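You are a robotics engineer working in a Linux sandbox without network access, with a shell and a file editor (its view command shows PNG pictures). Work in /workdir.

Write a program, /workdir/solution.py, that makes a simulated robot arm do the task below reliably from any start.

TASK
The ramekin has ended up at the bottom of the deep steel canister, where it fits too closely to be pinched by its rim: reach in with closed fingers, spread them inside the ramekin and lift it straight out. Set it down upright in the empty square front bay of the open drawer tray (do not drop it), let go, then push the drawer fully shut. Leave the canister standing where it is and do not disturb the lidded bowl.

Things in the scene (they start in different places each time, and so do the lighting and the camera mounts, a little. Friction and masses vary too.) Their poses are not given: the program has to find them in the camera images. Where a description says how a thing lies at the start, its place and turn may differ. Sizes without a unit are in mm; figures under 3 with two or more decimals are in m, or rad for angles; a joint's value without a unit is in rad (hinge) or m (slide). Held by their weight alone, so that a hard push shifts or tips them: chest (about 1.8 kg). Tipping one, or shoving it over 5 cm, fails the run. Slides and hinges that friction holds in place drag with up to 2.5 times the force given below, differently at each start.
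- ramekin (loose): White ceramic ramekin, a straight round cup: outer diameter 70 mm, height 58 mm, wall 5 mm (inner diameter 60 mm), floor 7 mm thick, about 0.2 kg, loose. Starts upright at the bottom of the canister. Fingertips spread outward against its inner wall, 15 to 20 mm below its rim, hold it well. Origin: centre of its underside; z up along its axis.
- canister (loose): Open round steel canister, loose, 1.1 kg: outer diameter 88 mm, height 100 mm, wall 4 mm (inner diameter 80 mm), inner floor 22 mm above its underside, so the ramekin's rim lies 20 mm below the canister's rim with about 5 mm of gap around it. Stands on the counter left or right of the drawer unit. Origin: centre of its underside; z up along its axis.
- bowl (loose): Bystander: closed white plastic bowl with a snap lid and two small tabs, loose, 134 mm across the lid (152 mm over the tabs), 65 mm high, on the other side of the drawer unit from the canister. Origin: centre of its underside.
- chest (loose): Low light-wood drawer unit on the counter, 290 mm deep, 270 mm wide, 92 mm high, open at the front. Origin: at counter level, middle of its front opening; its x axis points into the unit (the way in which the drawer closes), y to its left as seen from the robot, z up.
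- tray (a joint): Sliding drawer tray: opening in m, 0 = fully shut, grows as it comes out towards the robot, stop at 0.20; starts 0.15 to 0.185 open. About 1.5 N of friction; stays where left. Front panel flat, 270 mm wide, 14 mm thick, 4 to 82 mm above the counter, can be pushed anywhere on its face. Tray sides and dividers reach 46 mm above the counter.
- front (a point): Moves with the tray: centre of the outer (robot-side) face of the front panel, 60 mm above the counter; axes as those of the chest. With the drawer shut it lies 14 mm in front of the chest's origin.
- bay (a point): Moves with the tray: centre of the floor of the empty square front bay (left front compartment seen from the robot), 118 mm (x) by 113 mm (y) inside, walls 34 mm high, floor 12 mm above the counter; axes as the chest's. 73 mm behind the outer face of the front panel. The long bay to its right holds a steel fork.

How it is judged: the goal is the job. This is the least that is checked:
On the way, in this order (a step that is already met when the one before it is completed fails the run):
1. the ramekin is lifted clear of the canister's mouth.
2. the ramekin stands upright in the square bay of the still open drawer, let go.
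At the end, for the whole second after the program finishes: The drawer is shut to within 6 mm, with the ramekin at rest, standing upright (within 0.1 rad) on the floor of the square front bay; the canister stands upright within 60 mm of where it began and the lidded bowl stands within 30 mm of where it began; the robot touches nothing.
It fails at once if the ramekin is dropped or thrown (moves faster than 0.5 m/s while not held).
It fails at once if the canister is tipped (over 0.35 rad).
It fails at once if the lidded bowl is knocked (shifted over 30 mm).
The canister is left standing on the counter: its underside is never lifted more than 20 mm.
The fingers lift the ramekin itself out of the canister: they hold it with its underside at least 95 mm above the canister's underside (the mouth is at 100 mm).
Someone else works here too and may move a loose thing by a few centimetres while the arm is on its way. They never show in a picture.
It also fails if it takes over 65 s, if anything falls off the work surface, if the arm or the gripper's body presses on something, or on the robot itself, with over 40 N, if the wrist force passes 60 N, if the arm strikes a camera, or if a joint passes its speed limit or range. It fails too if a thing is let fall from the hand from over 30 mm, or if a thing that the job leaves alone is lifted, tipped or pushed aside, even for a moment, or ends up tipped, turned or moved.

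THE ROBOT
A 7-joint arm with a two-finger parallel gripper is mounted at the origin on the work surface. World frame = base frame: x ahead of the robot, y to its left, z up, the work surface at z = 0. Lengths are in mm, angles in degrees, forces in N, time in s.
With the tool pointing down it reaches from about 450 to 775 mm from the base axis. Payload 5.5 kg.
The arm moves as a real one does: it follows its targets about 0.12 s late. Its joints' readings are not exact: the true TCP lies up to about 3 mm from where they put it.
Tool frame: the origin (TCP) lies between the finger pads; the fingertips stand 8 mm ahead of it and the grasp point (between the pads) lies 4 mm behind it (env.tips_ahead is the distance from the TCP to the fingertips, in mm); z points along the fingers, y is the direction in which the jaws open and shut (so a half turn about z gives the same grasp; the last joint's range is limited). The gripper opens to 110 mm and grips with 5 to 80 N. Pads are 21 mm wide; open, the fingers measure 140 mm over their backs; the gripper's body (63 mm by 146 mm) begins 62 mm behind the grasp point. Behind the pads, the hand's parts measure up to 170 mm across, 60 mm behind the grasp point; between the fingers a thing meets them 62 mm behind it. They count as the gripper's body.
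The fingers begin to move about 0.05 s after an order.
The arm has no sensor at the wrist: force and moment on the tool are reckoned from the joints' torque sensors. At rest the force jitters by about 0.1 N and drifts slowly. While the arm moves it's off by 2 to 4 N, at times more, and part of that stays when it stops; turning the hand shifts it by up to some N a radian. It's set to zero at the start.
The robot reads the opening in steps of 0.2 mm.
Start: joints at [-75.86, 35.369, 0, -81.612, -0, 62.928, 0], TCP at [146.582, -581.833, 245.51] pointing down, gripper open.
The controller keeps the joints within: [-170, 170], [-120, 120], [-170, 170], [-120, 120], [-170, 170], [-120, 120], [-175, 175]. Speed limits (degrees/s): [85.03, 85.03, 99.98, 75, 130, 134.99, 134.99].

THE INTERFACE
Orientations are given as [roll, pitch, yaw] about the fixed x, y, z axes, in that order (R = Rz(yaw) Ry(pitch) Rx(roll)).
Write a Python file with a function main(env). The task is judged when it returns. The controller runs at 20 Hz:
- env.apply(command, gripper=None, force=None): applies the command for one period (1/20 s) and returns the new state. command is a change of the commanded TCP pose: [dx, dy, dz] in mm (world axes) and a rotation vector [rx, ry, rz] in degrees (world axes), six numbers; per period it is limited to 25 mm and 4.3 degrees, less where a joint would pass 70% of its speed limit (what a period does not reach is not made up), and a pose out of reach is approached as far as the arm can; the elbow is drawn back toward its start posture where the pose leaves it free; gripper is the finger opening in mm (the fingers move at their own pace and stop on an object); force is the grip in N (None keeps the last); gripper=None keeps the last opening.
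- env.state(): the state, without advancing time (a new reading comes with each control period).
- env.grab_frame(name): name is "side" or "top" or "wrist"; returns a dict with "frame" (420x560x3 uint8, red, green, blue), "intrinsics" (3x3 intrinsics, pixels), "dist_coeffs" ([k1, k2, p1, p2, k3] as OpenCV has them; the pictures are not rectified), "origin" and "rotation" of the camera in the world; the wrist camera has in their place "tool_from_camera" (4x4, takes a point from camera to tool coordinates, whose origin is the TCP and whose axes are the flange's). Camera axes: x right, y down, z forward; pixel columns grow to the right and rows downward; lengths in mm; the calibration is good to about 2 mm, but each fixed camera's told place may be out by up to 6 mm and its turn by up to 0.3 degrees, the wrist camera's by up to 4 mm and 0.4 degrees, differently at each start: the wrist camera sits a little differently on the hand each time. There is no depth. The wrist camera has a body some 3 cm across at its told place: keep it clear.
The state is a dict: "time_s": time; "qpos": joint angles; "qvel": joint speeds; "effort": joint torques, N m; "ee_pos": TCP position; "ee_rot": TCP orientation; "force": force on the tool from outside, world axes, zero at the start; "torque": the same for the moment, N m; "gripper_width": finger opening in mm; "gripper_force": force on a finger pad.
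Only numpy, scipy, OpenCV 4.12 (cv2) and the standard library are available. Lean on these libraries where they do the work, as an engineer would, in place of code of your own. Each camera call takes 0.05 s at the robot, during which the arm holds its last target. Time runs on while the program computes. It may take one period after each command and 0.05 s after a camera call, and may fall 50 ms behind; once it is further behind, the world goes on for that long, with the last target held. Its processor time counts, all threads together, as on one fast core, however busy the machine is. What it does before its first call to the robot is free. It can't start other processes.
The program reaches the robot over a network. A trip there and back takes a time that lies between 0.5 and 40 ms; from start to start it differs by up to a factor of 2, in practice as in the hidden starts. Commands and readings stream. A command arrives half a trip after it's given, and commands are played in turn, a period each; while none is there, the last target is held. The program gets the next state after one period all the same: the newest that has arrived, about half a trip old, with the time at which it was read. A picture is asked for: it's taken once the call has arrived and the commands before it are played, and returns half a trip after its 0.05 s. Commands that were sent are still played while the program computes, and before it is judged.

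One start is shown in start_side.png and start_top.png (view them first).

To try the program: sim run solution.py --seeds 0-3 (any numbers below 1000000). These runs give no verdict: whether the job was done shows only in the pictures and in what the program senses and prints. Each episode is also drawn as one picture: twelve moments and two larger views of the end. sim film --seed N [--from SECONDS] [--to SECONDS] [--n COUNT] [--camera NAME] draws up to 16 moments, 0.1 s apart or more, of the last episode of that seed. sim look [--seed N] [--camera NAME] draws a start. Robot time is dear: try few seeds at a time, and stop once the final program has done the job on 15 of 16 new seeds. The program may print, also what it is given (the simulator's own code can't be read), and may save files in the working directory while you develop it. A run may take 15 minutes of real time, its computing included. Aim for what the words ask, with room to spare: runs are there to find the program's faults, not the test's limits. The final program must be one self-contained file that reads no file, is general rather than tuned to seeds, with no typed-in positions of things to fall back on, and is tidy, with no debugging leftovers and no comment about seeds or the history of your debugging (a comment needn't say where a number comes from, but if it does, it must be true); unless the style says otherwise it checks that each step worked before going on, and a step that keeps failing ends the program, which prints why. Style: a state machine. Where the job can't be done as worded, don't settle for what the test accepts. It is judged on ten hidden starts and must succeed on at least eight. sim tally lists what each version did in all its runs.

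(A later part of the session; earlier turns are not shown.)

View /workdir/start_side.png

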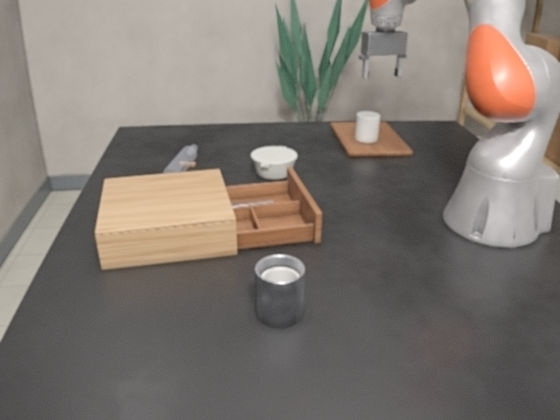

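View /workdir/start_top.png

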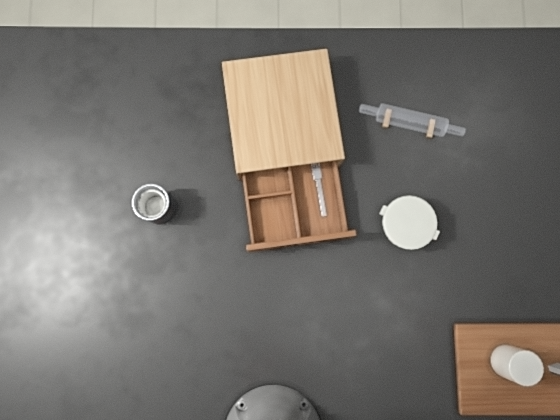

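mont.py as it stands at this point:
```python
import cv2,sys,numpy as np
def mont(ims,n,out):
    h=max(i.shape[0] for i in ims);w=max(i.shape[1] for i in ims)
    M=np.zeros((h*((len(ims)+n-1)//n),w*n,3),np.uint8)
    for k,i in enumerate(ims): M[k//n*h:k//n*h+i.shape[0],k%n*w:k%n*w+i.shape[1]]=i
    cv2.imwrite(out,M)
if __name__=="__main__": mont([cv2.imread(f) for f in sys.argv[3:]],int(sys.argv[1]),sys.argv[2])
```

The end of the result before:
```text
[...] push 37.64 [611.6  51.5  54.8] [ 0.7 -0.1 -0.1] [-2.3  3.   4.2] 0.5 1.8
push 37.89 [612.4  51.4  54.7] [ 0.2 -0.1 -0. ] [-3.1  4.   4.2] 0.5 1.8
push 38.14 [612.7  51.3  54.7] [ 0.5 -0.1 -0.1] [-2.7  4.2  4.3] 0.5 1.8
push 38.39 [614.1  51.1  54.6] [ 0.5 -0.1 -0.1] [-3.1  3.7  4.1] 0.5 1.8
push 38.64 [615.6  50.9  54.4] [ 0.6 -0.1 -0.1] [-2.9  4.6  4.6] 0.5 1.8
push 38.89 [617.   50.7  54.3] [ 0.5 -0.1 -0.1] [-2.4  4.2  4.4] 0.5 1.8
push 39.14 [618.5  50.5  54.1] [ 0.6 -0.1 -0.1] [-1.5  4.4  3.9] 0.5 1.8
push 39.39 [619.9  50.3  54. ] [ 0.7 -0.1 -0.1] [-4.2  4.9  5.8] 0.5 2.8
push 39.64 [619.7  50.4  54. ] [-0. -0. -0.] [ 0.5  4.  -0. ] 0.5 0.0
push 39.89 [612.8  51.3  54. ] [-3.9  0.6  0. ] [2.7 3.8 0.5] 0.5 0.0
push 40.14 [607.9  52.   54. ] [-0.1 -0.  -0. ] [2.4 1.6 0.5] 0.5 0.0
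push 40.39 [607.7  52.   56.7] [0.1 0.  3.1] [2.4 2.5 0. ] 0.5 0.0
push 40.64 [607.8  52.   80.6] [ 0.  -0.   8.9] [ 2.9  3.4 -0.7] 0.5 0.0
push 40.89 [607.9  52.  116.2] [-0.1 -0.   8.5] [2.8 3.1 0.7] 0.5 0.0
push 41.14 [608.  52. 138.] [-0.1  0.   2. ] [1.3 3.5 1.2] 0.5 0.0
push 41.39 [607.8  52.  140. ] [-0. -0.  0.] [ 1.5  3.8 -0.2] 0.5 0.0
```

```bash
cd /workdir; sim run solution.py --seeds 200-207 | tee final.log
```

```text
seed 200: ran (40.61 s, 0.38 s of it while the program computed)
  peaks (forces smoothed over 0.04 s; joint_speed as a share of its limit): {'wrist_N': 6.89, 'joint_speed': 0.54}
  printed:
    The ramekin stands 2 mm from the middle of the bay.
    The push moved the chest by 1 mm.
    Done: the drawer is shut to 0.3 mm.
seed 201: ran (42.54 s, 0.35 s of it while the program computed)
  peaks (forces smoothed over 0.04 s; joint_speed as a share of its limit): {'wrist_N': 10.18, 'joint_speed': 0.49}
  printed:
    The ramekin stands 1 mm from the middle of the bay.
    The push moved the chest by 1 mm.
    Done: the drawer is shut to 0.1 mm.
seed 202: ran (43.66 s, 0.35 s of it while the program computed)
  peaks (forces smoothed over 0.04 s; joint_speed as a share of its limit): {'wrist_N': 7.85, 'joint_speed': 0.54}
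  printed:
    The ramekin stands 2 mm from the middle of the bay.
    The push moved the chest by 1 mm.
    Done: the drawer is shut to 0.0 mm.
seed 203: ran (43.39 s, 0.36 s of it while the program computed)
  peaks (forces smoothed over 0.04 s; joint_speed as a share of its limit): {'wrist_N': 9.78, 'joint_speed': 0.55}
  printed:
    The ramekin stands 3 mm from the middle of the bay.
    The push moved the chest by 2 mm.
    Done: the drawer is shut to 0.2 mm.
seed 204: ran (40.63 s, 0.34 s of it while the program computed)
  peaks (forces smoothed over 0.04 s; joint_speed as a share of its limit): {'wrist_N': 9.9, 'joint_speed': 0.52}
  printed:
    The ramekin stands 1 mm from the middle of the bay.
    The push moved the chest by 1 mm.
    Done: the drawer is shut to 0.0 mm.
seed 205: ran (42.74 s, 0.33 s of it while the program computed)
  peaks (forces smoothed over 0.04 s; joint_speed as a share of its limit): {'wrist_N': 9.62, 'joint_speed': 0.48}
  printed:
    The ramekin stands 0 mm from the middle of the bay.
    The push moved the chest by 1 mm.
    Done: the drawer is shut to 0.3 mm.
seed 206: ran (44.98 s, 0.33 s of it while the program computed)
  peaks (forces smoothed over 0.04 s; joint_speed as a share of its limit): {'wrist_N': 8.32, 'joint_speed': 0.54}
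  printed:
    The ramekin stands 2 mm from the middle of the bay.
    The push moved the chest by 1 mm.
    Done: the drawer is shut to 0.1 mm.
seed 207: ran (43.49 s, 0.33 s of it while the program computed)
  peaks (forces smoothed over 0.04 s; joint_speed as a share of its limit): {'wrist_N': 6.51, 'joint_speed': 0.49}
  printed:
    The ramekin stands 3 mm from the middle of the bay.
    The push moved the chest by 1 mm.
    Done: the drawer is shut to 0.0 mm.
seed 200 drawn, picture: /workdir/pics/film_44_200.png
seed 201 drawn, picture: /workdir/pics/film_44_201.png
seed 202 drawn, picture: /workdir/pics/film_44_202.png
seed 203 drawn, picture: /workdir/pics/film_44_203.png
seed 204 drawn, picture: /workdir/pics/film_44_204.png
seed 205 drawn, picture: /workdir/pics/film_44_205.png
seed 206 drawn, picture: /workdir/pics/film_44_206.png
seed 207 drawn, picture: /workdir/pics/film_44_207.png
8 run
```

```bash
cd /workdir; sim run solution.py --seeds 208-215 | tee -a final.log; python3 - <<'E'
import re,cv2,numpy as np
from mont import mont
ims=[]
for f in re.findall(r"picture: (\S+)",open("final.log").read()):
    i=cv2.imread(f); ims.append(np.hstack([i[:225,:300],i[225:450,900:1200],i[450:675,900:1200]]))
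mont(ims,2,"m.png")
E
sim tally
```

View /workdir/m.png

```bash
cd /workdir; sed -n '1,50p;/^class Job/,$p' solution.py
```

```text
seed 208: ran (44.87 s, 0.36 s of it while the program computed)
  peaks (forces smoothed over 0.04 s; joint_speed as a share of its limit): {'wrist_N': 6.2, 'joint_speed': 0.49}
  printed:
    The ramekin stands 2 mm from the middle of the bay.
    The push moved the chest by 1 mm.
    Done: the drawer is shut to 0.2 mm.
seed 209: ran (42.65 s, 0.39 s of it while the program computed)
  peaks (forces smoothed over 0.04 s; joint_speed as a share of its limit): {'wrist_N': 7.97, 'joint_speed': 0.54}
  printed:
    The ramekin stands 2 mm from the middle of the bay.
    The push moved the chest by 0 mm.
    Done: the drawer is shut to 0.1 mm.
seed 210: ran (41.72 s, 0.38 s of it while the program computed)
  peaks (forces smoothed over 0.04 s; joint_speed as a share of its limit): {'wrist_N': 10.51, 'joint_speed': 0.46}
  printed:
    The ramekin stands 3 mm from the middle of the bay.
    The push moved the chest by 0 mm.
    Done: the drawer is shut to 0.0 mm.
seed 211: ran (42.8 s, 0.38 s of it while the program computed)
  peaks (forces smoothed over 0.04 s; joint_speed as a share of its limit): {'wrist_N': 7.51, 'joint_speed': 0.55}
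  printed:
    The ramekin stands 2 mm from the middle of the bay.
    The push moved the chest by 1 mm.
    Done: the drawer is shut to 0.4 mm.
seed 212: ran (42.88 s, 0.25 s of it while the program computed)
  peaks (forces smoothed over 0.04 s; joint_speed as a share of its limit): {'wrist_N': 8.7, 'joint_speed': 0.54}
  printed:
    The ramekin stands 1 mm from the middle of the bay.
    The push moved the chest by 0 mm.
    Done: the drawer is shut to 0.2 mm.
seed 213: ran (42.92 s, 0.34 s of it while the program computed)
  peaks (forces smoothed over 0.04 s; joint_speed as a share of its limit): {'wrist_N': 9.16, 'joint_speed': 0.51}
  printed:
    The ramekin stands 2 mm from the middle of the bay.
    The push moved the chest by 1 mm.
    Done: the drawer is shut to 0.2 mm.
seed 214: ran (40.72 s, 0.34 s of it while the program computed)
  peaks (forces smoothed over 0.04 s; joint_speed as a share of its limit): {'wrist_N': 10.12, 'joint_speed': 0.5}
  printed:
    The ramekin stands 1 mm from the middle of the bay.
    The push moved the chest by 1 mm.
    Done: the drawer is shut to 0.2 mm.
seed 215: ran (44.09 s, 0.37 s of it while the program computed)
  peaks (forces smoothed over 0.04 s; joint_speed as a share of its limit): {'wrist_N': 7.22, 'joint_speed': 0.54}
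  printed:
    The ramekin stands 2 mm from the middle of the bay.
    The push moved the chest by 1 mm.
    Done: the drawer is shut to 0.4 mm.
seed 208 drawn, picture: /workdir/pics/film_52_208.png
seed 209 drawn, picture: /workdir/pics/film_52_209.png
seed 210 drawn, picture: /workdir/pics/film_52_210.png
seed 211 drawn, picture: /workdir/pics/film_52_211.png
seed 212 drawn, picture: /workdir/pics/film_52_212.png
seed 213 drawn, picture: /workdir/pics/film_52_213.png
seed 214 drawn, picture: /workdir/pics/film_52_214.png
seed 215 drawn, picture: /workdir/pics/film_52_215.png
8 run
version 1, grab.py: 12 runs, on seeds 0-11; peak wrist force 0 N, highest fall 0 mm, largest shift of a thing to be left alone 0 mm
version 2, ex.py: 2 runs, on seeds 0-1; peak wrist force 4 N, highest fall 0 mm, largest shift of a thing to be left alone 0 mm
version 3, dbg.py: 1 runs, on seeds 0; peak wrist force 6 N, highest fall 0 mm, largest shift of a thing to be left alone 183 mm
version 4, dbg.py: 6 runs, on seeds 1-6; peak wrist force 10 N, highest fall 0 mm, largest shift of a thing to be left alone 172 mm
version 5, dbg.py: 4 runs, on seeds 4,6,10-11; peak wrist force 9 N, highest fall 0 mm, largest shift of a thing to be left alone 185 mm
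version 6, inj.py: 2 runs, on seeds 8-9; peak wrist force 6 N, highest fall 0 mm, largest shift of a thing to be left alone 181 mm
version 7, solution.py: 6 runs, on seeds 100-105; peak wrist force 7 N, highest fall 0 mm, largest shift of a thing to be left alone 201 mm
version 8, dbg.py: 1 runs, on seeds 100; peak wrist force 6 N, highest fall 0 mm, largest shift of a thing to be left alone 201 mm
version 9, dbg.py: 2 runs, on seeds 0,100; peak wrist force 11 N, highest fall 0 mm, largest shift of a thing to be left alone 184 mm
version 10, solution.py as it stands: 16 runs, on seeds 200-215; peak wrist force 10 N, highest fall 0 mm, largest shift of a thing to be left alone 183 mm
```

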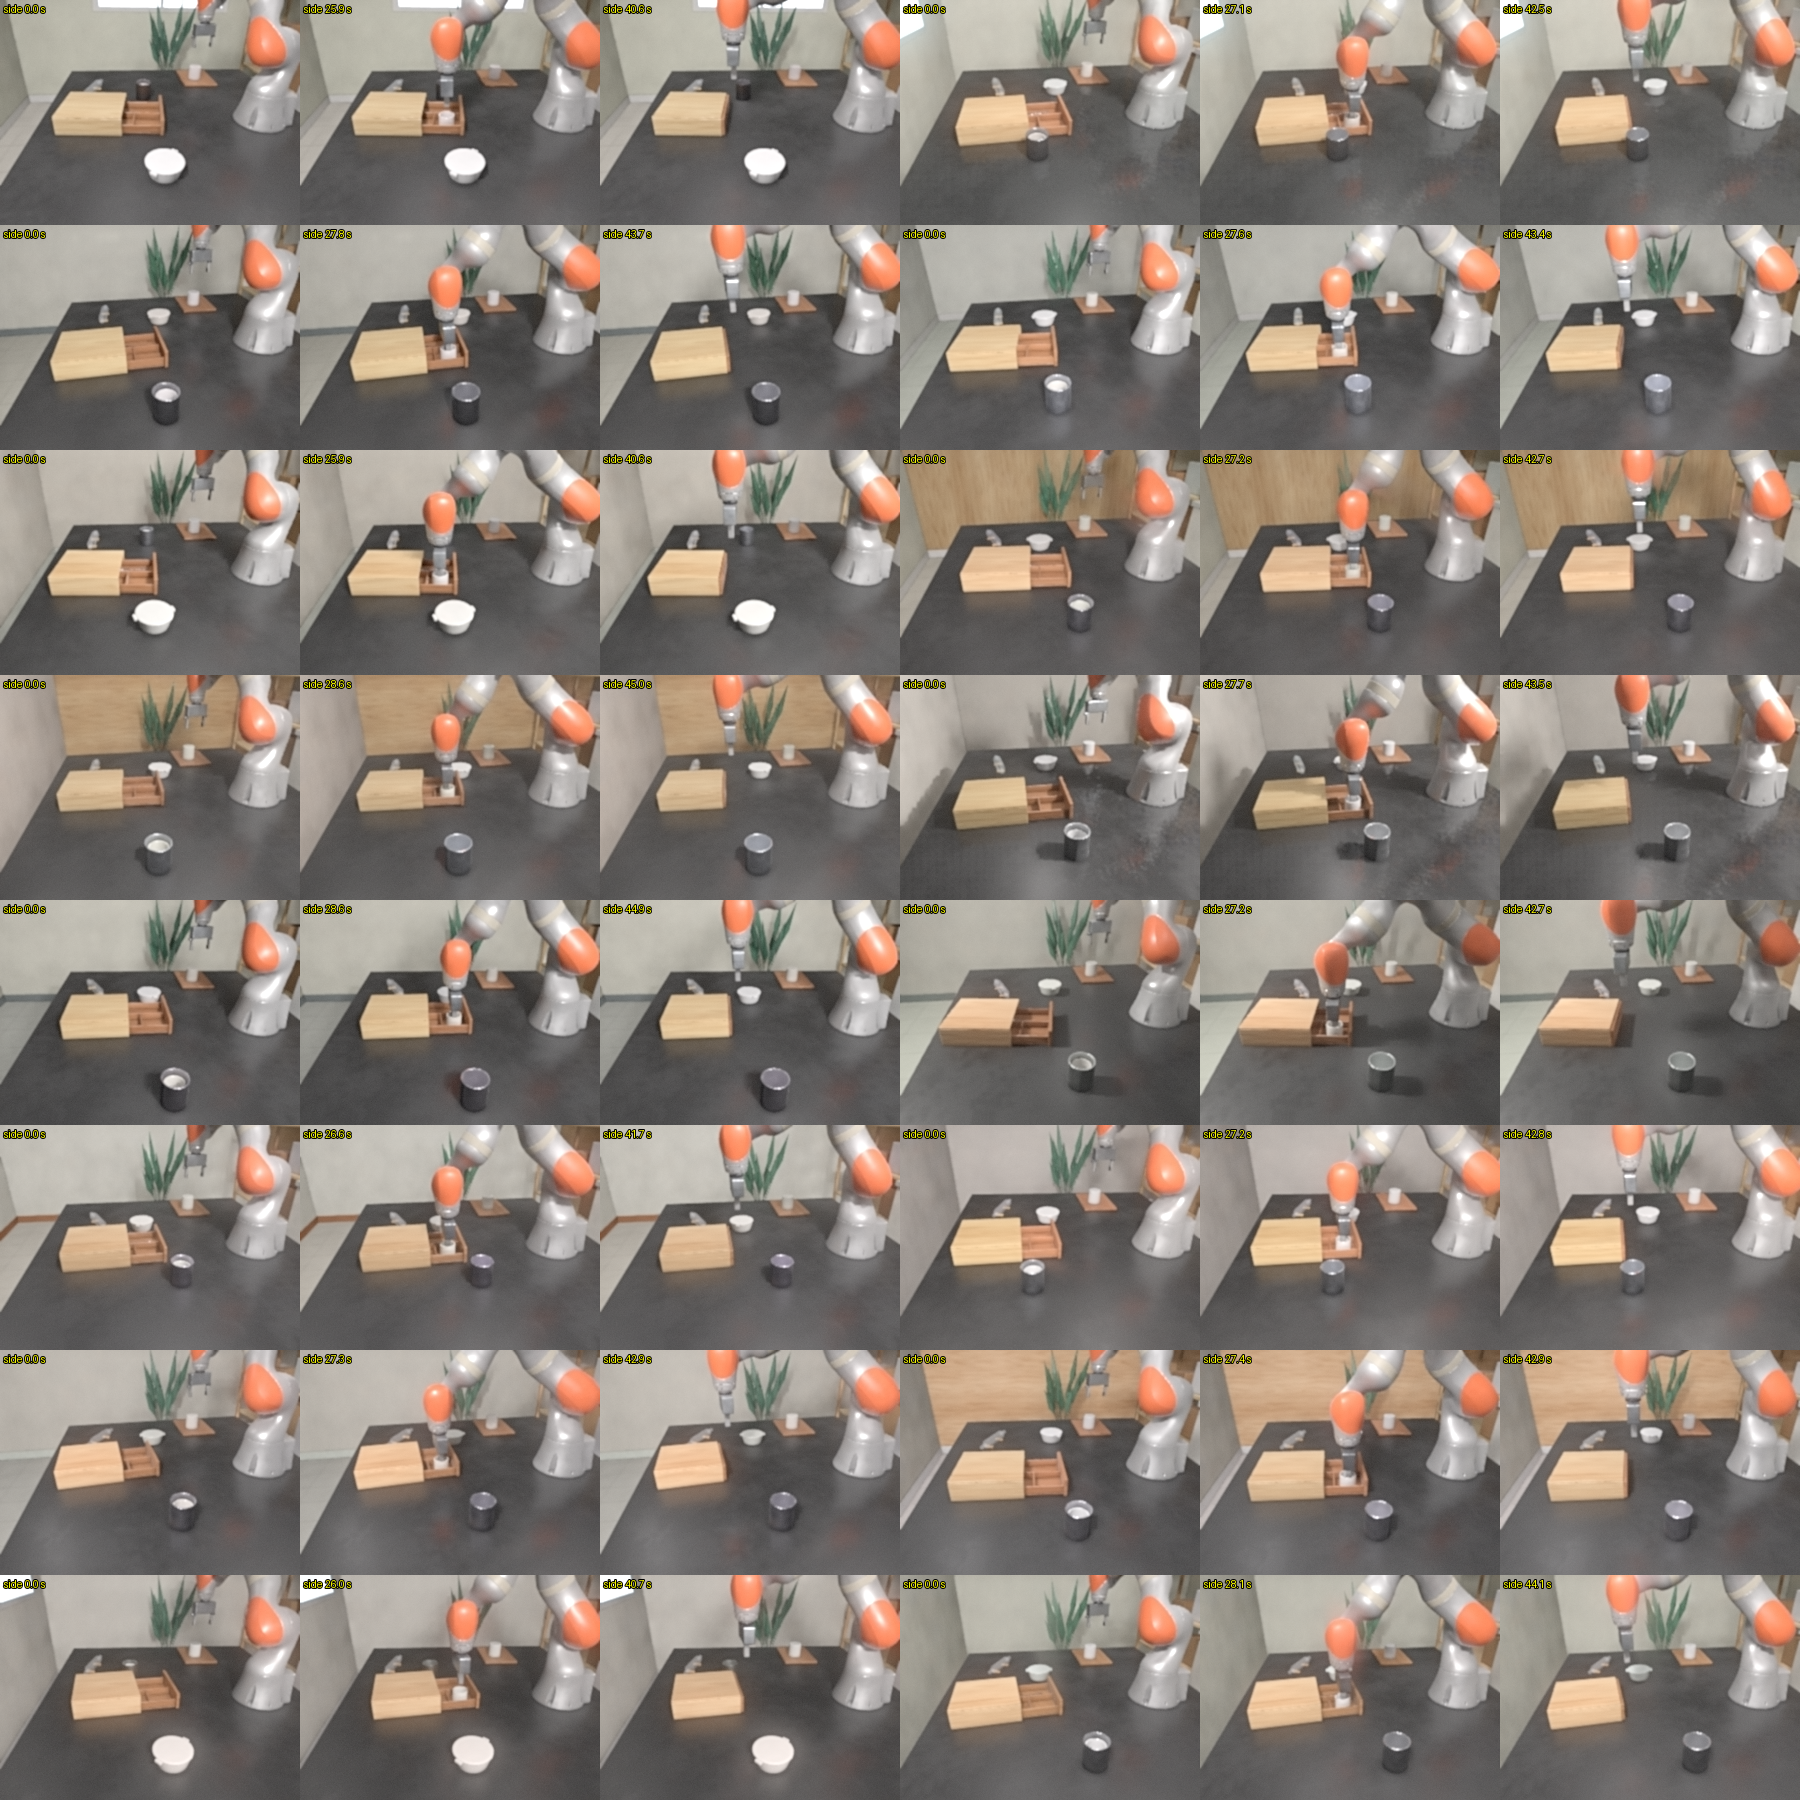

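```text
"""Lift the ramekin out of the canister from inside, stand it in the drawer, shut the drawer.

The top camera finds things roughly; the wrist camera measures each of them again just
before it is touched. Units: mm, degrees, N, s. The state machine is the class Job.
"""
from collections import Counter, deque, namedtuple
from enum import Enum, auto

import cv2
import numpy as np
from scipy import ndimage, optimize
from scipy.spatial.transform import Rotation

PERIOD = 0.05
UP = np.array([0.0, 0.0, 1.0])

# Shapes of the things.
CANISTER_RADIUS, CANISTER_HEIGHT, CANISTER_FLOOR = 44.0, 100.0, 22.0
RAMEKIN_RADIUS, RAMEKIN_HEIGHT = 35.0, 58.0
CHEST_DEPTH, CHEST_WIDTH, CHEST_HEIGHT = 290.0, 270.0, 92.0
PANEL_THICKNESS, PANEL_TOP = 14.0, 82.0
TRAY_WIDTH, TRAY_TOP, TRAY_TRAVEL = 246.0, 46.0, 200.0
BAY_SIZE, BAY_FLOOR = np.array([118.0, 113.0]), 12.0
BAY_FROM_FRONT = np.array([73.0, 60.5])

# The robot.
FINGER_HALF_WIDTH = 10.5
WRIST_TO_TCP = 275.0
NEAREST_REACH = 455.0

# How the job is done. Heights are those of the TCP.
TRAVEL_HEIGHT = 205.0
DRAWER_LOOK_HEIGHT = 230.0
HOVER_HEIGHT = 140.0
LAST_LOOK_HEIGHT = 120.0
PUSH_HEIGHT = 74.0
PUSH_SLOPE = 0.1
PUSH_RUN_UP = 18.0
GRIP_DEPTH = 18.0
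GRIP_FORCE = 35.0
GRIP_OPENING = (18.0, 36.0)     # range of openings that mean the fingers are on the inner wall
SNAG_FORCE = 10.0               # less than the weight of the canister and ramekin together
CREEP_SPEED = 6.0
MAX_CAMERA_BIAS = 9.0
SHUT_WITHIN = 2.5
MAX_FAILURES = 4


class StepFailed(Exception):
    """A step did not work; `resume` is the state to go on from (default: the same one)."""
class Job:
    """Each state is the method of the same name: it returns the next state or raises StepFailed."""

    def __init__(self, env):
        self.env, self.arm = env, Arm(env)
        self.canister = self.chest = None
        self.camera_bias = np.zeros(3)
        self.drawer_drag = 0.0
        self.failures = Counter()
        self.hang = RAMEKIN_HEIGHT - GRIP_DEPTH + env.tips_ahead   # TCP above the ramekin's underside

    def run(self):
        state = State.SURVEY
        while state is not State.DONE:
            try:
                state = getattr(self, state.name.lower())()
            except StepFailed as failure:
                self.failures[state] += 1
                if self.failures[state] == MAX_FAILURES:
                    print(f"Giving up: {state.name} failed {MAX_FAILURES} times: {failure}")
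                    return
                print(f"{state.name} failed, trying again: {failure}")
                state = failure.resume or state
        print(f"Done: the drawer is shut to {max(self.chest.opening, 0):.1f} mm.")

    def look(self, holding=False):
        shot = self.env.grab_frame("wrist")
        return wrist_view(shot, self.env.state(), self.camera_bias, holding)

    def sight_canister(self, height, heading):
        """Go over the canister and measure it anew; returns the change in its place."""
        before = self.canister
        self.arm.travel(before, height, hand_down(heading))
        try:
            self.canister = measure_rim(self.look(), before, CANISTER_RADIUS, CANISTER_HEIGHT)
        except StepFailed as failure:
            raise StepFailed(str(failure), State.APPROACH) from failure
        change = self.canister - before
        if np.linalg.norm(change) > 15:
            print(f"The canister is {np.linalg.norm(change):.0f} mm from where it was last seen.")
        return change

    def sight_chest(self, holding=False):
        """Go over the drawer and measure it until it is found where expected; returns the view."""
        last_known = self.chest
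        for _ in range(3):
            before = self.chest
            spot = before.to_world((-50 - 0.25 * before.opening, 50 if holding else 0))
            self.arm.travel(spot, DRAWER_LOOK_HEIGHT, hand_down(before.yaw), speed=170)
            view = self.look(holding)
            self.chest, reliable = measure_chest(view, before)
            if reliable and np.linalg.norm(self.chest.from_front((0, 0)) - before.from_front((0, 0))) < 5:
                return view
        self.chest = last_known
        raise StepFailed("the edges of the chest and drawer cannot be pinned down")

    def survey(self):
        view = top_view(self.env.grab_frame("top"))
        self.chest = spot_chest(view)
        within_reach = Plan(view, "light", CANISTER_HEIGHT, (530, 0), (290, 620), 2.0)
        self.canister = spot_rim(within_reach, CANISTER_RADIUS)
        self.arm.hold(PERIOD, gripper=0, force=GRIP_FORCE)
        return State.APPROACH

    def approach(self):
        height = TRAVEL_HEIGHT + 30 * self.failures[State.APPROACH]   # a retry gets a wider view
        self.sight_canister(height, bearing(self.canister))
        return State.ALIGN

    def align(self):
        """Centre on the canister. The camera's error turns with the hand, so two headings reveal it."""
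        self.camera_bias = np.zeros(3)
        side = np.copysign(1, self.canister[1])
        second = self.chest.yaw + side * 12 * self.failures[State.ALIGN]   # a retry gets fresh views
        first = second + side * 90
        self.sight_canister(HOVER_HEIGHT, first)
        if np.linalg.norm(self.sight_canister(HOVER_HEIGHT, first)) > 2:
            raise StepFailed("the canister has moved")
        shift = self.sight_canister(HOVER_HEIGHT, second)
        before, after = (hand_down(heading).as_matrix()[:2, :2] for heading in (first, second))
        bias = np.linalg.solve(before - after, shift)
        if np.linalg.norm(bias) > MAX_CAMERA_BIAS:
            raise StepFailed("the canister has moved")
        self.camera_bias = np.append(bias, 0)
        self.canister = self.canister + after @ bias
        if np.linalg.norm(self.sight_canister(LAST_LOOK_HEIGHT, second)) > 2:
            raise StepFailed("the canister has moved")
        return State.REACH_IN

    def reach_in(self):
        arm = self.arm
        if arm.state["gripper_width"] > 3:
            raise StepFailed("the fingers are not closed", State.BACK_OUT)
        goal = np.append(self.canister, CANISTER_FLOOR + self.hang)
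        if not arm.move(goal, speed=22, stop=arm.resistance_over(9, -UP)):
            raise StepFailed("the fingers met something on the way in", State.BACK_OUT)
        return State.SPREAD

    def spread(self):
        arm = self.arm
        for opening in np.arange(2, GRIP_OPENING[1], 2):
            arm.hold(PERIOD, gripper=opening, force=GRIP_FORCE / 3)
        arm.hold(0.5, gripper=GRIP_OPENING[1] + 12, force=GRIP_FORCE)
        if not self.fingers_on_wall():
            raise StepFailed(f"the fingers stopped at {arm.state['gripper_width']:.0f} mm", State.BACK_OUT)
        return State.LIFT

    def fingers_on_wall(self):
        return GRIP_OPENING[0] < self.arm.state["gripper_width"] < GRIP_OPENING[1]

    def lift(self):
        arm = self.arm
        snagged = arm.resistance_over(SNAG_FORCE, UP)
        clear = arm.move_to_height(CANISTER_HEIGHT + self.hang + 15, speed=35, stop=snagged)
        if not (clear and self.fingers_on_wall()):
            arm.move_to_height(CANISTER_FLOOR + self.hang, speed=30, stop=arm.resistance_over(18, -UP))
            raise StepFailed("the ramekin did not come out freely", State.BACK_OUT)
        arm.move_to_height(TRAVEL_HEIGHT)
        return State.CARRY

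    def back_out(self):
        self.arm.hold(0.8, gripper=0)
        self.arm.move_to_height(TRAVEL_HEIGHT)
        return State.APPROACH

    def carry(self):
        self.sight_chest(holding=True)
        if not self.fingers_on_wall():
            raise StepFailed("the ramekin is no longer on the fingers")
        self.arm.travel(self.chest.from_front(BAY_FROM_FRONT), CHEST_HEIGHT + self.hang + 15,
                        hand_down(self.chest.yaw), speed=100)
        return State.SET_DOWN

    def set_down(self):
        arm, standing = self.arm, BAY_FLOOR + self.hang
        if not (arm.move_to_height(standing + 7, speed=45, stop=arm.resistance_over(9, -UP))
                and arm.creep(-UP, 15, stop=arm.resistance_over(5, -UP))):
            height = arm.position[2] - standing
            arm.move_to_height(TRAVEL_HEIGHT)
            raise StepFailed(f"no proper touchdown, {height:.0f} mm above the bay's floor", State.CARRY)
        return State.LET_GO

    def let_go(self):
        arm = self.arm
        arm.hold(0.8, gripper=0, force=GRIP_FORCE / 3)
        if arm.state["gripper_width"] > 3:
            raise StepFailed("the fingers do not close")
        arm.move_to_height(HOVER_HEIGHT)
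        return State.CHECK_PLACED

    def check_placed(self):
        view = self.sight_chest()
        bay = self.chest.from_front(BAY_FROM_FRONT)
        ramekin = measure_rim(view, bay, RAMEKIN_RADIUS, BAY_FLOOR + RAMEKIN_HEIGHT)
        if np.any(np.abs((ramekin - bay) @ turn(self.chest.yaw)) > BAY_SIZE / 2 - RAMEKIN_RADIUS + 3):
            raise StepFailed("the ramekin is not in the square bay")
        print(f"The ramekin stands {np.linalg.norm(ramekin - bay):.0f} mm from the middle of the bay.")
        return State.PUSH

    def push(self):
        """Push the panel with the closed fingers, the last part slowly, until the stop is felt.

        The fingers slide down the panel as they go, so that their friction presses the chest
        onto the counter and helps it to stay put.
        """
        arm, chest = self.arm, self.chest
        inward = np.append(turn(chest.yaw)[:, 0], 0)
        start = chest.from_front((-FINGER_HALF_WIDTH - PUSH_RUN_UP, 0))
        slant = inward - PUSH_SLOPE * UP
        nearly_shut = np.append(start, PUSH_HEIGHT) + (PUSH_RUN_UP + chest.opening - 8) * slant
        arm.travel(start, PANEL_TOP + 35, hand_down(chest.yaw, lean_to_reach(start)))
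        free = (arm.move_to_height(PUSH_HEIGHT, speed=45, stop=arm.resistance_over(9, -UP))
                and arm.move(nearly_shut, hand_down(chest.yaw),
                             speed=45, stop=arm.resistance_over(15, inward)))
        if free:
            # The chest slides almost as easily as the drawer: only the pads feel the difference.
            self.drawer_drag = max(self.drawer_drag, np.median(arm.recent_pad_forces))
            arm.creep(slant, 15, stop=lambda: arm.state["gripper_force"] > self.drawer_drag + 0.5)
        gap = (chest.to_world((-PANEL_THICKNESS - FINGER_HALF_WIDTH, 0)) - arm.position[:2]) @ inward[:2]
        self.chest = chest._replace(opening=np.clip(gap, 0, chest.opening))
        arm.move(arm.target - 12 * inward)
        arm.move_to_height(HOVER_HEIGHT)
        if not free:
            raise StepFailed("something is in the way of the push", State.CHECK_SHUT)
        return State.CHECK_SHUT

    def check_shut(self):
        before = self.chest.to_world((0, 0))
        self.sight_chest()
        print(f"The push moved the chest by {np.linalg.norm(self.chest.to_world((0, 0)) - before):.0f} mm.")
        if self.chest.opening > SHUT_WITHIN:
            raise StepFailed(f"the drawer is still {self.chest.opening:.0f} mm open", State.PUSH)
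        return State.DONE


def main(env):
    Job(env).run()
```

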